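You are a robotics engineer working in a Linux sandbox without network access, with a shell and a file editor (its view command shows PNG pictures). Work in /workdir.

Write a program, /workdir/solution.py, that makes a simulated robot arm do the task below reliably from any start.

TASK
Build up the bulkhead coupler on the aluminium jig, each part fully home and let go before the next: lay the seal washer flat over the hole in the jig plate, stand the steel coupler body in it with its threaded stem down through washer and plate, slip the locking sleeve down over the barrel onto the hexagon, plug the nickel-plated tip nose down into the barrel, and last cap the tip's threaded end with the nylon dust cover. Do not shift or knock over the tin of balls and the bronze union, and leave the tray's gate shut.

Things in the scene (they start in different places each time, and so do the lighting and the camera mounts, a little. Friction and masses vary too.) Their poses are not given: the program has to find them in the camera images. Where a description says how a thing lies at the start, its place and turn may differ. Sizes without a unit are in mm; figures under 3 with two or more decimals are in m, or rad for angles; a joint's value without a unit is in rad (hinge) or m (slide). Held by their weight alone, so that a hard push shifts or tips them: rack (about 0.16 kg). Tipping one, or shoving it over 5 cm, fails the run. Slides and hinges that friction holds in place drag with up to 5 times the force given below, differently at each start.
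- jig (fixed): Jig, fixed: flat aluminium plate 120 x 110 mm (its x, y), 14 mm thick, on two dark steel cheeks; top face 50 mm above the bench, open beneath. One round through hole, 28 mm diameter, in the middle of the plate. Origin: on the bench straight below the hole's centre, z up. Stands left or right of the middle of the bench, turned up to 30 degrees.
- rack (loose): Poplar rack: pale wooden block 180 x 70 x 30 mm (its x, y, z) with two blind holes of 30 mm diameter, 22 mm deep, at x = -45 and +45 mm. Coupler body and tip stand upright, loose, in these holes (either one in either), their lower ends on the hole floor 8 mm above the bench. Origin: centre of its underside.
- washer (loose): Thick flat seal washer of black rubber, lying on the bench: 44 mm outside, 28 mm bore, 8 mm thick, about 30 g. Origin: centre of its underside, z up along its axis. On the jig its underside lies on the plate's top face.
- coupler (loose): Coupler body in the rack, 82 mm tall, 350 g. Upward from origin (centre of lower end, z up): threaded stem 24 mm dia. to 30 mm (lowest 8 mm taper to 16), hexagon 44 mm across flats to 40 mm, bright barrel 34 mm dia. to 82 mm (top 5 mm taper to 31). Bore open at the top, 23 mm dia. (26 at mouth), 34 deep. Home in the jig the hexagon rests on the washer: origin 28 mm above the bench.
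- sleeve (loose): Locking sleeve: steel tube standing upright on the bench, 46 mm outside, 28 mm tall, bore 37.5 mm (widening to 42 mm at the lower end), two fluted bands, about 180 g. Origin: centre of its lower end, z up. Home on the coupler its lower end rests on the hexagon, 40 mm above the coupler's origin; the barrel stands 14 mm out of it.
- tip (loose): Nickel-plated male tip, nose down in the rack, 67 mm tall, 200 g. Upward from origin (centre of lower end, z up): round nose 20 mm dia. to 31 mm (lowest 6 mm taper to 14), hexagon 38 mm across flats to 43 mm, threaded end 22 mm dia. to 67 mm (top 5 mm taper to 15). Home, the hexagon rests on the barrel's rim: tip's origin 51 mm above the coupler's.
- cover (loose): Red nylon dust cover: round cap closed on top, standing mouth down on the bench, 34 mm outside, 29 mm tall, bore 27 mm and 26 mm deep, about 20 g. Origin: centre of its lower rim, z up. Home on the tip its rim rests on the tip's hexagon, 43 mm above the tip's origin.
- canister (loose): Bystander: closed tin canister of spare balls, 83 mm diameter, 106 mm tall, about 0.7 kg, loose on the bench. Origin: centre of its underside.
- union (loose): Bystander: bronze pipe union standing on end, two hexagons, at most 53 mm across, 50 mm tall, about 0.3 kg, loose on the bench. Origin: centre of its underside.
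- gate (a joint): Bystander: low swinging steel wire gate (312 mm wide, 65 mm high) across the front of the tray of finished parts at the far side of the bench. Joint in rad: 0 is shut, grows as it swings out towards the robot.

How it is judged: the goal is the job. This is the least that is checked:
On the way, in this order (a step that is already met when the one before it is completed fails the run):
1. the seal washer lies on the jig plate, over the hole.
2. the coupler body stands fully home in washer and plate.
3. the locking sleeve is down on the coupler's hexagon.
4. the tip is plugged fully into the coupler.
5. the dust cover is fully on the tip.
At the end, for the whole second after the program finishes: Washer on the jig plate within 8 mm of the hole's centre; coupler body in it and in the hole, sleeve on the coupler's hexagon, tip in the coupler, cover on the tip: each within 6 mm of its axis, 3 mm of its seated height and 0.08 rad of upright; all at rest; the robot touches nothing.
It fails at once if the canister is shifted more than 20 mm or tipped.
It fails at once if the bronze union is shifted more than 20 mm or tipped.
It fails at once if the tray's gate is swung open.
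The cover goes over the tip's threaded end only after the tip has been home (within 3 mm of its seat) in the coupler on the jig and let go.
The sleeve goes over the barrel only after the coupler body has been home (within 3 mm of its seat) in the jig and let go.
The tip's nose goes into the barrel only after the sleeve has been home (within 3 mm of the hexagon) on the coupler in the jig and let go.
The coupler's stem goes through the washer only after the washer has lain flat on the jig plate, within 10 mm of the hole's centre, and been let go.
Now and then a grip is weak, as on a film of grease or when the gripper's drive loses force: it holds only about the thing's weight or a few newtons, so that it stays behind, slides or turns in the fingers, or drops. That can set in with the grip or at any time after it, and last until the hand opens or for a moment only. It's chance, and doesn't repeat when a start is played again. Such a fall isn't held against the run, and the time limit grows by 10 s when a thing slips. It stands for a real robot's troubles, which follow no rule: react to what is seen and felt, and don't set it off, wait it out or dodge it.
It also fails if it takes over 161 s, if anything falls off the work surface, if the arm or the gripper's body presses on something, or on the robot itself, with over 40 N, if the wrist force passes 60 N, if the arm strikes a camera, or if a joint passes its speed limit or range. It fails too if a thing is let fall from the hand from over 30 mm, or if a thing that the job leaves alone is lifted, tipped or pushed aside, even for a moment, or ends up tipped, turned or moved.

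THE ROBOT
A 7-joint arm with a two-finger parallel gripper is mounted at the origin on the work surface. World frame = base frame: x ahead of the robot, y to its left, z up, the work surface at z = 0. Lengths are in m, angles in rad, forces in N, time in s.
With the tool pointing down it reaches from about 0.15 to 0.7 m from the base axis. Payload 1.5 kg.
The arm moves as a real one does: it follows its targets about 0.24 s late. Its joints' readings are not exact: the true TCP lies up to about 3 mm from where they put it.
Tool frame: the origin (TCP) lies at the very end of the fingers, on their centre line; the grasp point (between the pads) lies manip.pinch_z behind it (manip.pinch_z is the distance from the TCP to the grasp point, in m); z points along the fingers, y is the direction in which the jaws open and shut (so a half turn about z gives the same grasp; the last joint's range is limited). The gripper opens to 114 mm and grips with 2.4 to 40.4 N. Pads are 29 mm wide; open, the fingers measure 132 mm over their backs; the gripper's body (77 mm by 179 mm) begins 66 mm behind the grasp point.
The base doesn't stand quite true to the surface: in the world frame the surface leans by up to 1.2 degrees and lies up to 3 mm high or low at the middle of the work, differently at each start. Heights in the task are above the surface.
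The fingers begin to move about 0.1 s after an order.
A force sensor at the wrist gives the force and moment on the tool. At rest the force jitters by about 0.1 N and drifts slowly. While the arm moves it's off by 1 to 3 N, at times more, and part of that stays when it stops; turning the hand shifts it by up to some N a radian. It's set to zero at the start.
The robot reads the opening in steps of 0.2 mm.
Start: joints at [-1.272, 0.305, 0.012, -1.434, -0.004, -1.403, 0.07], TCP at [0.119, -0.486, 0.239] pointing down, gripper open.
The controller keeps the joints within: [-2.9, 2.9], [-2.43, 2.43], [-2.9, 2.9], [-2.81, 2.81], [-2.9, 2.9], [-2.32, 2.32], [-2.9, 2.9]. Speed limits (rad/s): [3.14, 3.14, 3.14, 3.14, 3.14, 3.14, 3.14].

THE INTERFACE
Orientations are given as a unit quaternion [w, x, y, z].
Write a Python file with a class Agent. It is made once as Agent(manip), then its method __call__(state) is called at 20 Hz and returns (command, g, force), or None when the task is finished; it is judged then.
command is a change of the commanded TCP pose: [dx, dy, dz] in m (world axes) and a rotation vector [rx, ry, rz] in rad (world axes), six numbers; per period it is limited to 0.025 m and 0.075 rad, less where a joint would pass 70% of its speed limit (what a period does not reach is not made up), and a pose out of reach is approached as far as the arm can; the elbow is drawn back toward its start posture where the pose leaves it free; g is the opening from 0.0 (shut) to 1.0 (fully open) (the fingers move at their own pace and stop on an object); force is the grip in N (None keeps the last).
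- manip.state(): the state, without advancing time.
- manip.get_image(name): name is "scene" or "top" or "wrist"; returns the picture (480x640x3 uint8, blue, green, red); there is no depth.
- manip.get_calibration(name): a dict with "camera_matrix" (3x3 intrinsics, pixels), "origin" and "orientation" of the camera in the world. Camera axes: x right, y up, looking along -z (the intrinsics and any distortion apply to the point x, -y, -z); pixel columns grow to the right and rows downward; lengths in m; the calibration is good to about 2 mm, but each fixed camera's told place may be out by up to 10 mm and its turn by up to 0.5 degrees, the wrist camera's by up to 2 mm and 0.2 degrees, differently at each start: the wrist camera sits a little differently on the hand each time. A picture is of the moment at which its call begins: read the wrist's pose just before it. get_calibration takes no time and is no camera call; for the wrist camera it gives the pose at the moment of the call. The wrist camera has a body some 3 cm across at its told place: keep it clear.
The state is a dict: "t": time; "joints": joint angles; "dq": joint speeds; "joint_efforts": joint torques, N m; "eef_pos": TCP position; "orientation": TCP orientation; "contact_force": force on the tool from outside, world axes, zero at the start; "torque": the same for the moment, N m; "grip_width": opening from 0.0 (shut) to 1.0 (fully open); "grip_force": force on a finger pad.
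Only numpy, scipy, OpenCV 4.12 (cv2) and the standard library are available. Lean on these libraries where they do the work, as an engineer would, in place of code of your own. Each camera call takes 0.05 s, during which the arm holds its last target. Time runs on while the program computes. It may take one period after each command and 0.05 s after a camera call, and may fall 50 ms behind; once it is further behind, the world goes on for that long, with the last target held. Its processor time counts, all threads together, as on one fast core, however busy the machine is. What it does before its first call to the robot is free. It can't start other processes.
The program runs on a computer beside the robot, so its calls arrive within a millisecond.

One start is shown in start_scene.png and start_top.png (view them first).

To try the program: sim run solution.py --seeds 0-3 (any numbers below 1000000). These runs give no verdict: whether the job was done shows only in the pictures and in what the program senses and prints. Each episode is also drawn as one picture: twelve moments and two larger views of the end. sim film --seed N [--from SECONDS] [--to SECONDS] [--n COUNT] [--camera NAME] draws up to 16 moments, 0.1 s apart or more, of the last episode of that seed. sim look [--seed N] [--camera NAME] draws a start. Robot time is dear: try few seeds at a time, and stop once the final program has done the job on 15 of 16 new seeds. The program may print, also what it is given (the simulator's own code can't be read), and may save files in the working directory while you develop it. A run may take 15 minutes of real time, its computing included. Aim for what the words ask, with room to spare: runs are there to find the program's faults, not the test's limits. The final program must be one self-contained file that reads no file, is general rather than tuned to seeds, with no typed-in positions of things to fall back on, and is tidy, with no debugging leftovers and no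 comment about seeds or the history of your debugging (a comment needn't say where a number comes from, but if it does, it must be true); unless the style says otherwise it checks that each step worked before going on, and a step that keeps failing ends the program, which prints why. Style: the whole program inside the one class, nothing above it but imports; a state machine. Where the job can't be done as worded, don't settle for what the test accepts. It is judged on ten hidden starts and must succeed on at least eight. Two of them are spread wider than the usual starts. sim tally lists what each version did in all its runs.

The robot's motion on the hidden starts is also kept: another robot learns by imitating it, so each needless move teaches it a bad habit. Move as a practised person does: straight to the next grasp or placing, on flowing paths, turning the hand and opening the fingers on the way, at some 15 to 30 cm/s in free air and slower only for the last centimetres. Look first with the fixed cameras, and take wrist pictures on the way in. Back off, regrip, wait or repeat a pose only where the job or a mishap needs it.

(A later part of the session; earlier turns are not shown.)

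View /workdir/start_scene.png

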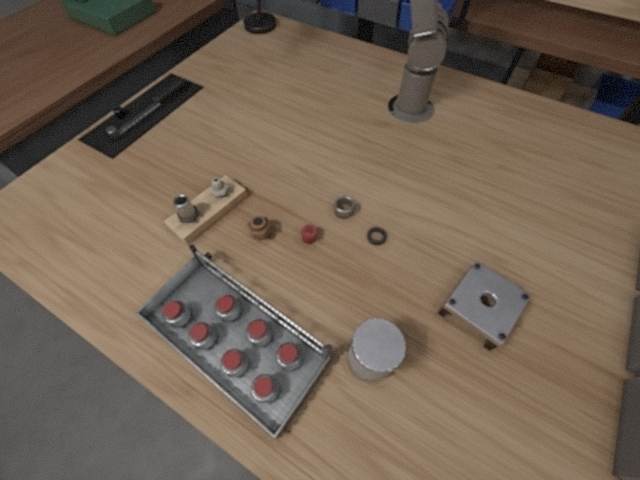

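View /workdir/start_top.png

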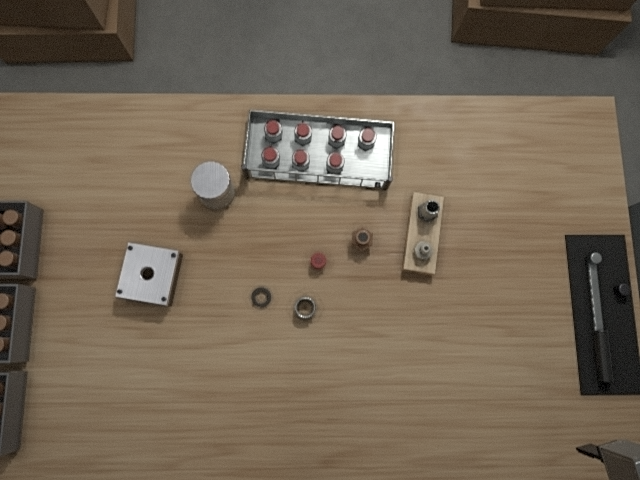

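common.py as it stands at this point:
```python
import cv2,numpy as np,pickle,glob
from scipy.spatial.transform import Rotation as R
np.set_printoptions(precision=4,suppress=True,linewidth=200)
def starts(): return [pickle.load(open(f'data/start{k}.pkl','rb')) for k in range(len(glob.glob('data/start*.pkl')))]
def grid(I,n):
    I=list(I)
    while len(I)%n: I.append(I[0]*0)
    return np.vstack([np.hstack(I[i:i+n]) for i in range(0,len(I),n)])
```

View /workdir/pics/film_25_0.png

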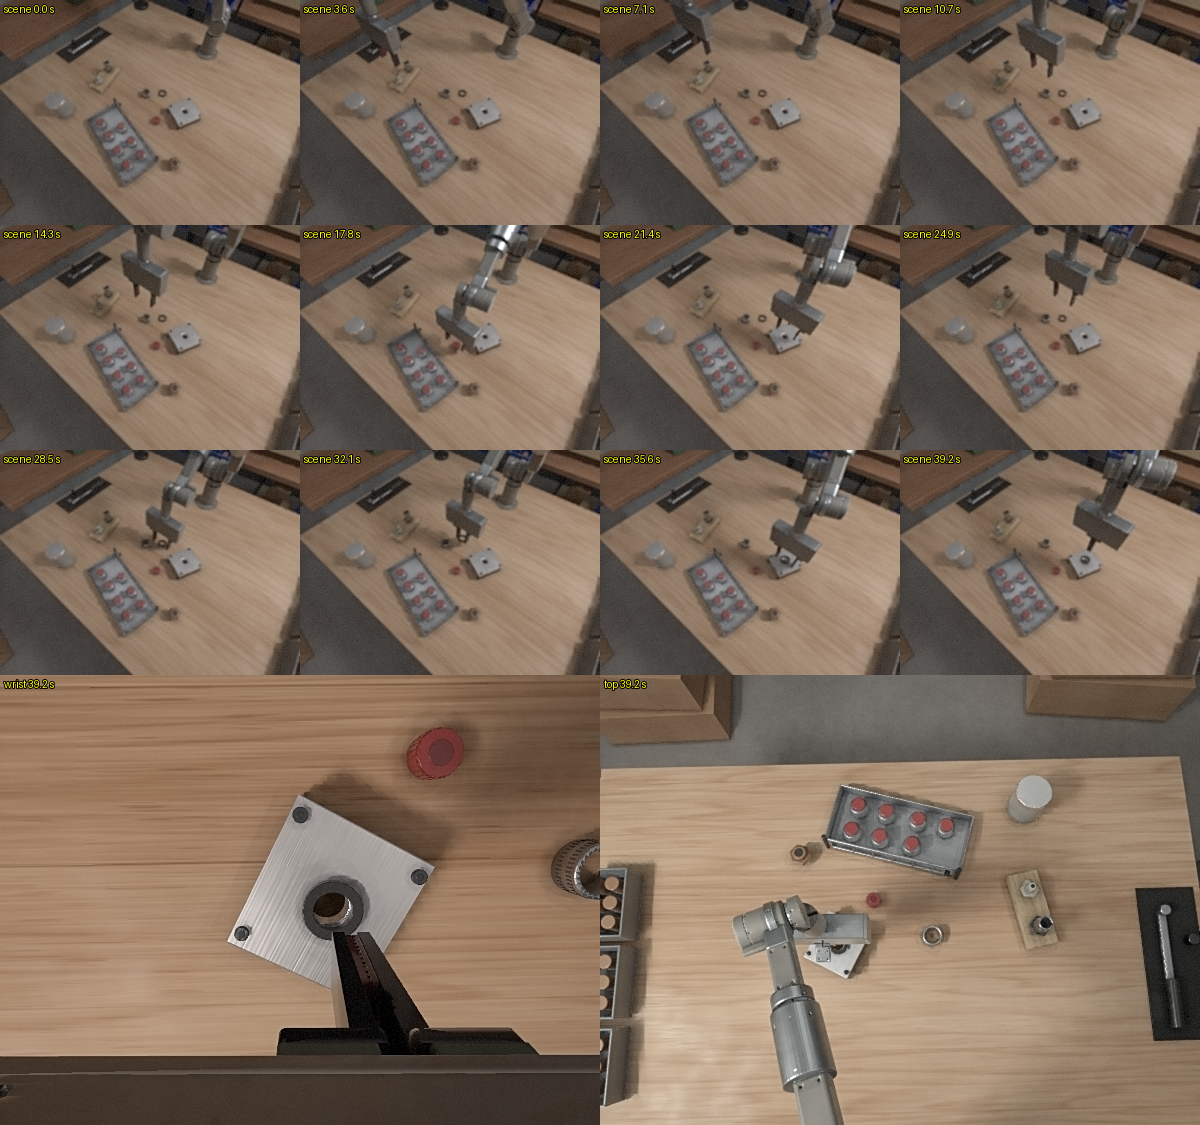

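```bash
cd /workdir; cat > a1.py <<'E'
from common import *
from scipy.optimize import least_squares
log,pics,res=pickle.load(open('data/probe1.pkl','rb'))
L=[l for l in log if l['tag'] not in('touch','close','lift','open')]
t=np.array([l['t'] for l in L]);cp=np.array([l['cp'] for l in L]);e=np.array([l['eef_pos'] for l in L])
tc=np.r_[t[1:]-0.05,t[-1]]; tc[0]=t[1]-.05
def pred(a):
    d,t1,t2=a[:3]
    dc=np.diff(np.vstack([e[0],cp]),axis=0)
    u=np.maximum(t[:,None]-tc[None]-d,0)
    S=1-(t1*np.exp(-u/t1)-t2*np.exp(-u/t2))/(t1-t2)
    return e[0]+S@dc+a[3:]
r=least_squares(lambda a:(pred(a)-e)[10:].ravel(),[.08,.1,.05,0,0,0]);print(r.x,np.abs(r.fun).max(),r.fun.std())
v=np.linalg.norm(np.gradient(e,t,axis=0),axis=1)
for i in range(10,200,5):print(round(t[i],2),round(v[i],2),((e-pred(r.x))[i]*1e3).round(1))
D=starts()
I=[]
for d in D[:12]:
    im=d['wrist'][0]; I.append(cv2.resize(np.hstack([im[260:310,205:255],im[260:310,490:540]]),None,fx=6,fy=6,interpolation=cv2.INTER_NEAREST)); print(d['wrist'][1]['camera_matrix'][:2,2],d['state']['grip_width'])
cv2.imwrite('m1.png',grid(I,3))
H=dict(tip=.075,coupler=.09,sleeve=.028,cover=.029,jig=.05,washer=.008)
I=[]
for n,h in H.items():
    P=[p for p in pics if p[0]==n]
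    for p in (P[0],P[-3],P[-1]):
        c=p[2];K=c['camera_matrix'];Rc=R.from_quat(c['orientation'],scalar_first=True).as_matrix()*[1,-1,-1];o=c['origin']
        s=0.00022;x0,y0=res[n][0]-0.035
        A=np.array([[0,s,x0-o[0]],[s,0,y0-o[1]],[0,0,h+.004-o[2]]])
        I.append(cv2.warpPerspective(p[3],K@Rc.T@A,(318,318),flags=cv2.INTER_CUBIC|cv2.WARP_INVERSE_MAP))
cv2.imwrite('m.png',grid(I,6))
E
python3 a1.py
```

View /workdir/m.png

View /workdir/m1.png

```text
[ 0.1099  0.0765  0.0765 -0.0031 -0.0015  0.0017] 0.005702369160035192 0.001333565512577184
0.82 0.1 [-1.7 -0.4  0.5]
1.08 0.14 [0.5 0.1 0.2]
1.32 0.19 [ 1.2 -0.2  0.8]
1.58 0.22 [ 1.  -0.2  2. ]
1.82 0.24 [-0.6  1.2 -0.9]
2.08 0.26 [-0.1  1.2 -0.8]
2.33 0.24 [ 1.   2.2 -0.7]
2.58 0.22 [ 0.8  2.5 -0.6]
2.82 0.19 [ 2.   2.3 -0.6]
3.08 0.14 [ 1.5  2.6 -0.6]
3.32 0.08 [ 0.8  2.8 -0.6]
3.58 0.01 [-0.   0.8  0.2]
3.82 0.0 [-0.7 -0.9  0.4]
4.18 0.01 [-0.6 -0.3  0.7]
4.47 0.09 [ 0.1 -0.5  0.3]
4.78 0.1 [-0.1 -0.3 -0.2]
5.08 0.06 [-0.3 -0.3  0.6]
5.32 0.01 [-0.2 -0.4  0.9]
5.62 0.0 [-0.5 -0.2  0.2]
5.88 0.09 [-2.1  0.9 -3. ]
6.12 0.18 [ 0.1 -1.6 -4.2]
6.38 0.09 [ 0.6  0.5 -4.1]
6.62 0.2 [ 1.4 -0.1  0.4]
6.88 0.09 [-0.6 -3.6  1.5]
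7.12 0.01 [3.5 3.8 0.2]
7.48 0.02 [-0.4 -0.8  0.3]
7.78 0.1 [ 0.1 -0.3  2.5]
8.07 0.09 [-0.1 -0.4  0.6]
8.32 0.03 [-0.3 -0.3  1. ]
8.57 0.0 [-0.2 -0.4  0.7]
8.88 0.02 [-0.5 -0.1 -0.8]
9.12 0.18 [-1.7 -0.7 -3.2]
9.38 0.07 [-1.1 -1.  -4.4]
9.62 0.17 [0.4 0.3 0.2]
9.88 0.21 [2.3 3.  0.9]
10.12 0.25 [2.9 3.5 1.3]
10.38 0.21 [2.1 2.  1.6]
10.62 0.14 [1.5 1.3 1.6]
[319.5861 237.6791] 0.9998949579831933
[319.5861 237.6791] 0.9998949579831933
[319.5861 237.6791] 0.9998949579831933
[319.5861 237.6791] 0.9998949579831933
[319.5861 237.6791] 0.9998949579831933
[319.5861 237.6791] 0.9998949579831933
[319.5861 237.6791] 0.9998949579831933
[319.5861 237.6791] 0.9998949579831933
[319.5861 237.6791] 0.9998949579831933
[319.5861 237.6791] 0.9998949579831933
[319.5861 237.6791] 0.9998949579831933
[319.5861 237.6791] 0.9998949579831933
```

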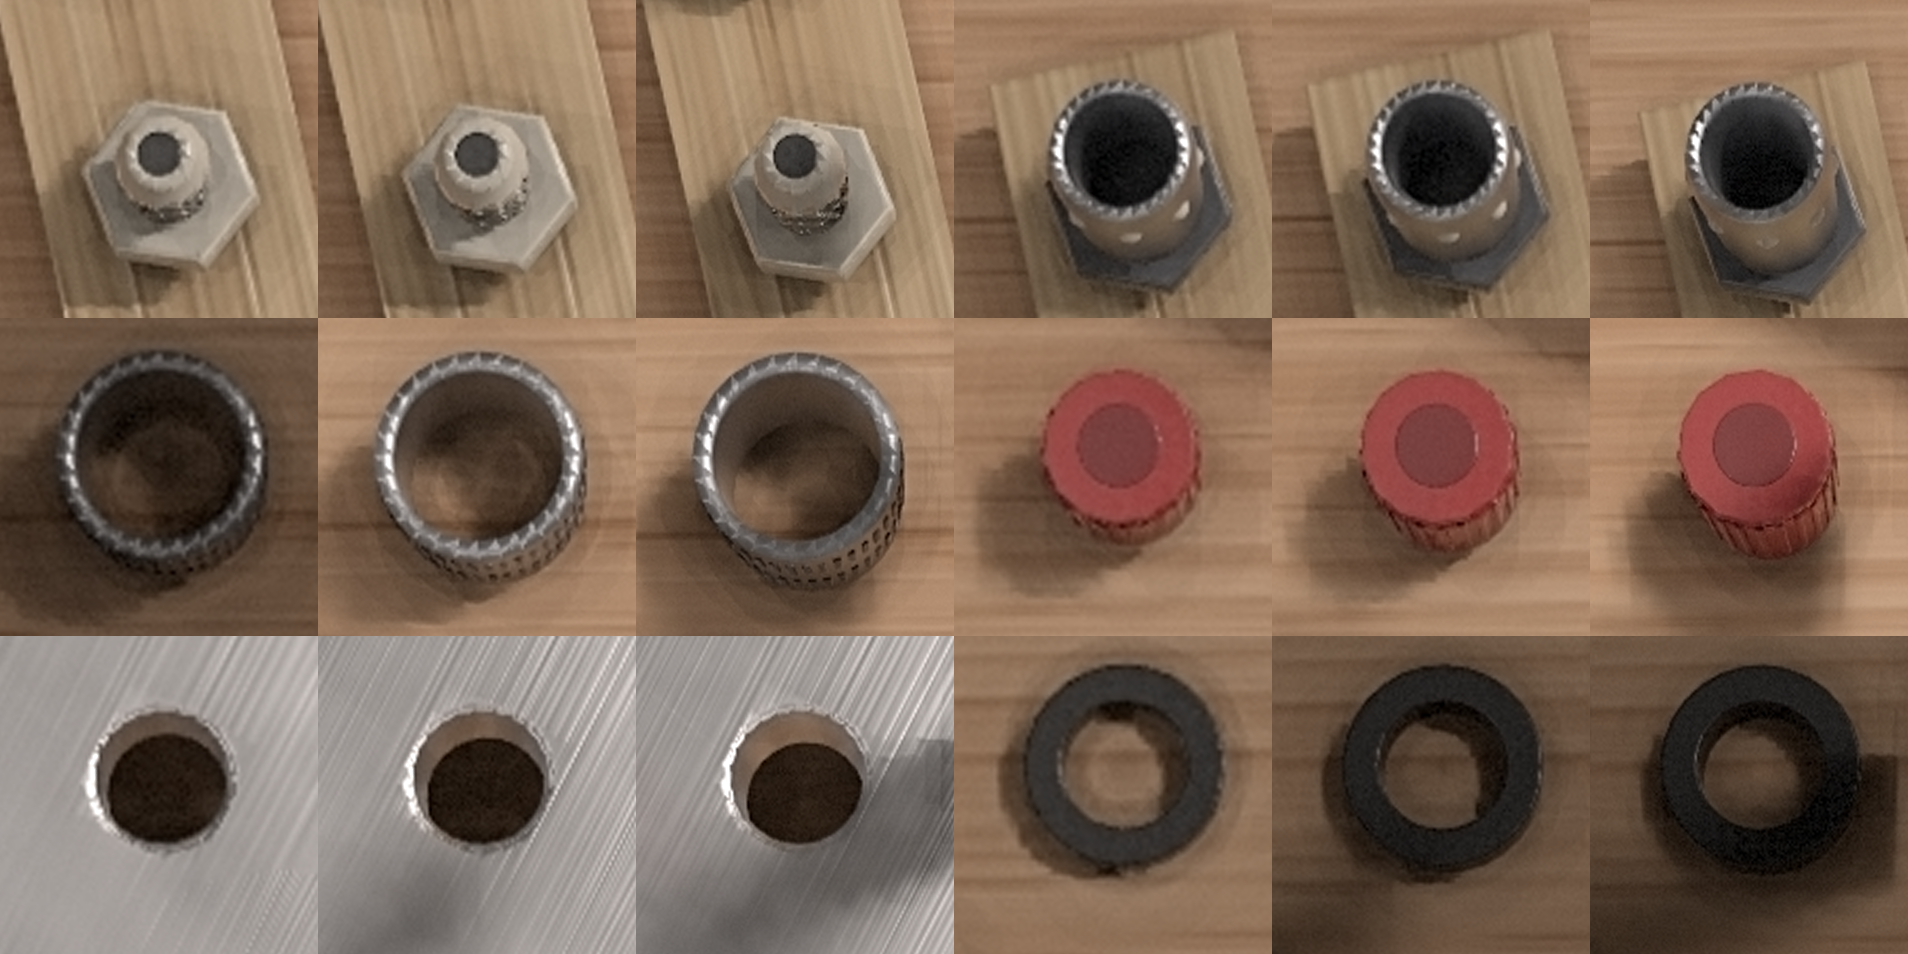

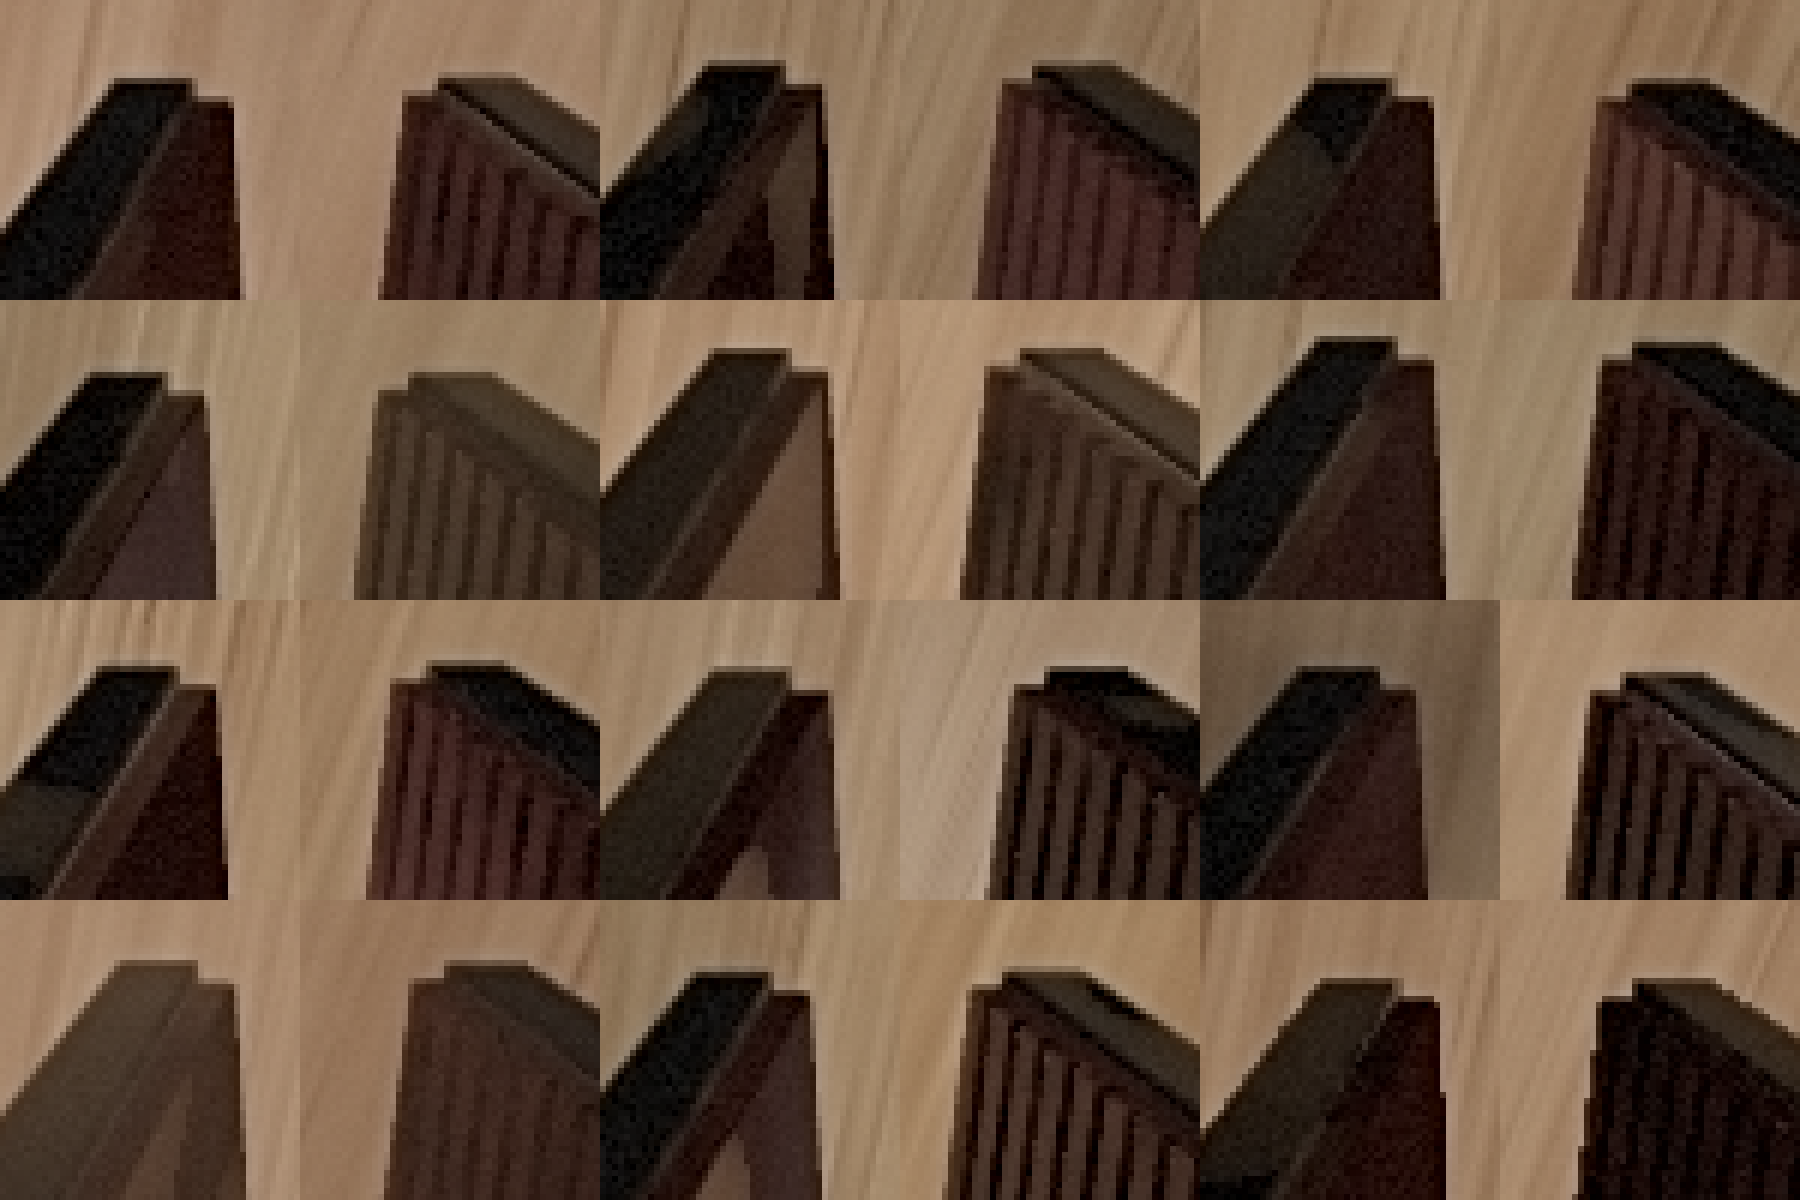

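```bash
cd /workdir; cat > rim.py <<'E'
from common import *
import time
def camof(c): return c['camera_matrix'],R.from_quat(c['orientation'],scalar_first=True).as_matrix()*[1,-1,-1],np.array(c['origin'])
def project(cam,P):
    K,Rc,o=cam; q=(P-o)@Rc@K.T; return q[...,:2]/q[...,2:]
def sample(im,cam,P):
    uv=project(cam,P).astype(np.float32)
    return cv2.remap(im,uv[...,0],uv[...,1],cv2.INTER_LINEAR,borderMode=cv2.BORDER_REPLICATE)
def prep(im): return cv2.GaussianBlur(np.sqrt(im.astype(np.float32)),(0,0),0.7)
def fit(im,cam,top,radii,search):
    cell=0.0006; m=int(max(radii)/cell)+3; n=m+int(search/cell)
    g=np.mgrid[-n:n+1,-n:n+1]*cell
    O=sample(im,cam,top+np.dstack([g[0],g[1],0*g[0]]))
    gx=cv2.Sobel(O,-1,0,1);gy=cv2.Sobel(O,-1,1,0)
    e=(gx*gx+gy*gy).sum(2)+9.
    c2=(gx*gx-gy*gy).sum(2)/e; s2=(2*gx*gy).sum(2)/e
    k=np.mgrid[-m:m+1,-m:m+1]*cell; r=np.hypot(*k); a=2*np.arctan2(k[1],k[0])
    w=sum(np.exp(-((r-x)/cell)**2)/x for x in radii); w/=w.sum()
    sc=cv2.matchTemplate(c2,(w*np.cos(a)).astype(np.float32),cv2.TM_CCORR)+cv2.matchTemplate(s2,(w*np.sin(a)).astype(np.float32),cv2.TM_CCORR)
    i=np.unravel_index(sc.argmax(),sc.shape)
    c=top+np.r_[(np.array(i)-(n-m))*cell,0]
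    ang=np.arange(48)*np.pi/24; U=np.tile(np.c_[np.cos(ang),np.sin(ang),0*ang],(len(radii),1)); rad=np.repeat(radii,48)
    scale=1.
    for half in (0.0016,0.001):
        off=np.linspace(-half,half,25)
        prof=sample(im,cam,c+U[:,None]*(rad[:,None]*scale+off)[...,None])
        G=np.linalg.norm(prof[:,2:]-prof[:,:-2],axis=2)**4
        j=G.argmax(1); W=G*(abs(np.arange(23)-j[:,None])<=4)+1e-12
        d=(W*off[1:-1]).sum(1)/W.sum(1); ok=(j>0)&(j<22)
        A=np.c_[U[:,:2],rad]; x=np.zeros(3)
        for sg in (8e-4,5e-4,3e-4,3e-4,3e-4):
            w=ok/(1+((d-A@x)/sg)**2)+1e-6
            x=np.linalg.lstsq(A*w[:,None],d*w,rcond=None)[0]
        c[:2]+=x[:2]; scale+=x[2]
    q=np.mean(ok&(abs(d-A@x)<3e-4))
    return c,scale,q,sc.max()
if __name__=='__main__':
  log,pics,res=pickle.load(open('data/probe1.pkl','rb'))
  H=dict(tip=(.075,[.0048]),coupler=(.09,[.013,.0155]),sleeve=(.028,[.01875,.023]),cover=(.029,[.009,.017]),jig=(.05,[.015]),washer=(.008,[.014,.022]))
  for n,(h,radii) in H.items():
    A=np.zeros((3,3));b=np.zeros(3);pr=0
    for p in pics:
        if p[0]!=n: continue
        t=time.process_time();cam=camof(p[2]);im=prep(p[3]);c,s,q,sc=fit(im,cam,np.r_[res[n][0],h+.004],radii,0.025);t=time.process_time()-t
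        u=c-cam[2];u/=np.linalg.norm(u);Pm=np.eye(3)-np.outer(u,u);A+=Pm;b+=Pm@c
        print(n,round(cam[2][2],3),(c*1e3).round(2),'zs',round((cam[2][2]+(c[2]-cam[2][2])/s-h)*1e3,1),round(s,3),round(q,2),round(sc,2),round(t,3))
        ang=np.arange(96)*np.pi/48;rr=np.arange(3,26,.25)*1e-3
        prof=sample(im,cam,c+np.c_[np.cos(ang),np.sin(ang),0*ang][:,None]*rr[:,None]);pr=pr+np.median(np.linalg.norm(np.gradient(prof,axis=1),axis=2),0)
    print('tri',np.linalg.solve(A,b)*1e3-[0,0,h*1e3],[(float(rr[i]*1e3),round(float(pr[i]),1)) for i in range(1,len(rr)-1) if pr[i]>max(pr[i-1],pr[i+1],pr.max()*.25)])
E
python3 rim.py
cat > fing.py <<'E'
from rim import *
D=starts();out=[]
for d in D:
    s=d['state'];K,Rc,o=camof(d['wrist'][1]);Rt=R.from_quat(s['orientation'],scalar_first=True).as_matrix()
    if not out: cam=(K,Rt.T@Rc,Rt.T@(o-s['eef_pos']))
    im=prep(d['wrist'][0]).mean(2)
    r=[]
    for sg in (-1,1):
        # pad edge
        off=np.linspace(-.004,.004,81)
        P=np.array([[x,sg*(.057+t),0] for x in np.linspace(-.008,.008,9) for t in off]).reshape(9,81,3)
        pr=sample(im,cam,P).mean(0);g=np.maximum(-np.gradient(pr),0);j=g.argmax();w=g**3*(abs(np.arange(81)-j)<=5);y=sg*(.057+(w*off).sum()/w.sum())
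        P=np.array([[.016-t,y+sg*u,0] for u in np.linspace(.004,.007,5) for t in off]).reshape(5,81,3)
        pr=sample(im,cam,P).mean(0);g=np.maximum(-np.gradient(pr),0);j=g.argmax();w=g**3*(abs(np.arange(81)-j)<=5);x=.016-(w*off).sum()/w.sum()
        r+=[x,y]
    out.append(r)
o=np.array(out)*1e3;o=np.c_[o,o[:,3]-o[:,1],(o[:,3]+o[:,1])/2,o[:,0]-o[:,2]];print(o.round(2),o.mean(0),o.std(0),o.min(0),o.max(0),sep='\n')
E
python3 fing.py
```

```text
tip 0.338 [ 596.85 -317.39   79.  ] zs 8.2 1.016 0.98 0.94 0.032
tip 0.338 [ 596.83 -317.41   79.  ] zs 9.3 1.021 0.94 0.95 0.017
tip 0.332 [ 596.88 -317.46   79.  ] zs 7.6 1.014 0.92 0.94 0.013
tip 0.31 [ 596.96 -317.47   79.  ] zs 6.9 1.013 0.96 0.94 0.004
tip 0.283 [ 597.22 -317.46   79.  ] zs 7.3 1.016 0.96 0.93 0.005
tip 0.253 [ 597.4  -317.49   79.  ] zs 6.6 1.015 0.98 0.93 0.004
tri [ 595.8465 -317.8393    0.1992] [(4.75, 9.1)]
coupler 0.338 [ 509.3  -336.62   94.  ] zs -3.8 0.969 0.52 0.68 0.006
coupler 0.338 [ 509.23 -336.67   94.  ] zs -3.6 0.97 0.67 0.69 0.005
coupler 0.332 [ 509.16 -336.58   94.  ] zs -3.6 0.969 0.56 0.68 0.005
coupler 0.309 [ 509.37 -336.69   94.  ] zs -2.5 0.971 0.59 0.64 0.006
coupler 0.268 [ 509.79 -336.72   94.  ] zs -2.5 0.964 0.55 0.58 0.005
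tri [ 507.873  -337.1294   -0.6199] [(12.5, 7.4), (15.25, 2.1)]
sleeve 0.338 [493.45 -86.37  32.  ] zs 3.6 0.999 0.48 0.74 0.008
sleeve 0.338 [493.54 -86.32  32.  ] zs 4.9 1.003 0.46 0.74 0.007
sleeve 0.335 [493.38 -86.13  32.  ] zs 3.3 0.998 0.52 0.76 0.008
sleeve 0.317 [493.5  -86.25  32.  ] zs 4.5 1.002 0.54 0.75 0.007
sleeve 0.292 [493.56 -86.3   32.  ] zs 3.0 0.996 0.55 0.74 0.008
sleeve 0.263 [493.66 -86.2   32.  ] zs 3.3 0.997 0.58 0.77 0.008
sleeve 0.237 [493.78 -86.2   32.  ] zs 3.6 0.998 0.66 0.75 0.008
sleeve 0.208 [493.85 -86.22  32.  ] zs 3.4 0.996 0.61 0.74 0.008
tri [492.9042 -86.4653   1.6705] [(18.75, 7.4), (21.0, 3.9), (22.75, 4.3)]
cover 0.338 [581.81  51.26  33.  ] zs 1.2 0.991 0.48 0.51 0.006
cover 0.338 [581.91  51.29  33.  ] zs 2.2 0.994 0.48 0.51 0.006
cover 0.335 [581.94  51.35  33.  ] zs 0.3 0.988 0.44 0.51 0.006
cover 0.317 [581.92  51.26  33.  ] zs 1.1 0.99 0.53 0.54 0.005
cover 0.292 [582.03  51.22  33.  ] zs 0.4 0.986 0.51 0.55 0.006
cover 0.264 [582.06  51.53  33.  ] zs 0.7 0.986 0.46 0.55 0.005
cover 0.237 [582.25  51.54  33.  ] zs 3.7 0.998 0.48 0.52 0.006
cover 0.208 [582.22  51.43  33.  ] zs 3.1 0.995 0.55 0.56 0.005
tri [581.3048  51.1482   1.6582] [(9.25, 2.2), (16.75, 3.3)]
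jig 0.338 [474.54 133.54  54.  ] zs -5.3 0.968 0.67 0.9 0.005
jig 0.338 [474.58 133.65  54.  ] zs -5.0 0.969 0.69 0.9 0.005
jig 0.334 [474.52 133.64  54.  ] zs -6.1 0.965 0.69 0.91 0.006
jig 0.313 [474.54 133.64  54.  ] zs -4.0 0.97 0.79 0.9 0.006
jig 0.286 [474.51 133.62  54.  ] zs -3.0 0.971 0.81 0.87 0.006
jig 0.26 [474.44 133.65  54.  ] zs -1.9 0.972 0.75 0.85 0.005
jig 0.238 [474.48 133.57  54.  ] zs -1.3 0.972 0.73 0.81 0.005
tri [474.7135 133.6765   4.6518] [(14.5, 8.8)]
washer 0.338 [432.8  -23.63  12.  ] zs 6.5 1.008 0.47 0.62 0.006
washer 0.338 [432.78 -23.3   12.  ] zs 7.9 1.012 0.49 0.63 0.006
washer 0.335 [432.71 -23.71  12.  ] zs 5.3 1.004 0.49 0.62 0.006
washer 0.319 [432.83 -23.45  12.  ] zs 7.8 1.012 0.44 0.64 0.006
washer 0.295 [432.71 -23.62  12.  ] zs 4.2 1.001 0.53 0.64 0.006
washer 0.268 [432.76 -23.63  12.  ] zs 4.0 1.0 0.52 0.67 0.006
washer 0.24 [432.96 -23.38  12.  ] zs 6.4 1.01 0.67 0.68 0.006
washer 0.215 [432.88 -23.56  12.  ] zs 4.6 1.003 0.7 0.69 0.006
washer 0.188 [432.94 -23.55  12.  ] zs 4.7 1.004 0.7 0.64 0.007
tri [432.5551 -23.6109   3.1031] [(8.0, 1.6), (8.5, 1.6), (14.25, 4.6), (22.25, 4.8)]
[[ 12.79 -58.24  12.98  58.07 116.31  -0.09  -0.2 ]
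 [ 14.02 -58.82  13.86  57.68 116.5   -0.57   0.16]
 [ 12.92 -58.26  12.51  57.51 115.76  -0.37   0.41]
 [ 13.23 -60.07  13.32  56.   116.07  -2.04  -0.09]
 [ 15.22 -58.32  15.22  56.57 114.89  -0.88  -0.  ]
 [ 15.91 -57.97  15.47  57.48 115.45  -0.25   0.45]
 [ 13.84 -59.29  13.87  57.02 116.32  -1.13  -0.03]
 [ 13.54 -58.32  13.48  58.63 116.94   0.15   0.05]
 [ 13.71 -59.33  13.3   57.01 116.34  -1.16   0.41]
 [ 14.31 -57.87  14.05  58.42 116.29   0.27   0.26]
 [ 13.4  -59.74  12.96  58.58 118.32  -0.58   0.44]
 [ 12.92 -57.76  12.9   57.82 115.58   0.03   0.02]
 [ 14.5  -59.1   14.25  57.65 116.75  -0.73   0.25]
 [ 14.15 -57.72  13.81  58.83 116.55   0.56   0.34]
 [ 13.38 -58.26  13.33  57.79 116.05  -0.23   0.06]
 [ 14.16 -60.76  13.85  55.95 116.71  -2.4    0.31]
 [ 12.99 -59.15  12.59  57.52 116.67  -0.81   0.4 ]
 [ 15.   -59.18  14.71  57.73 116.91  -0.73   0.29]
 [ 12.6  -58.6   12.37  58.29 116.89  -0.15   0.23]
 [ 14.06 -59.66  13.39  56.29 115.94  -1.69   0.67]
 [ 14.06 -58.71  13.84  57.75 116.46  -0.48   0.22]
 [ 14.58 -58.63  14.53  57.71 116.34  -0.46   0.05]
 [ 13.92 -58.25  13.69  57.2  115.45  -0.53   0.23]
 [ 13.42 -58.74  12.9   58.37 117.11  -0.18   0.52]]
[ 13.86   -58.7812  13.6324  57.5777 116.3589  -0.6018   0.2275]
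[0.7957 0.7502 0.7887 0.7789 0.6745 0.6863 0.2076]
[ 12.5983 -60.761   12.3694  55.953  114.8898  -2.404   -0.1976]
[ 15.9124 -57.718   15.4667  58.8337 118.3182   0.5578   0.6698]
```

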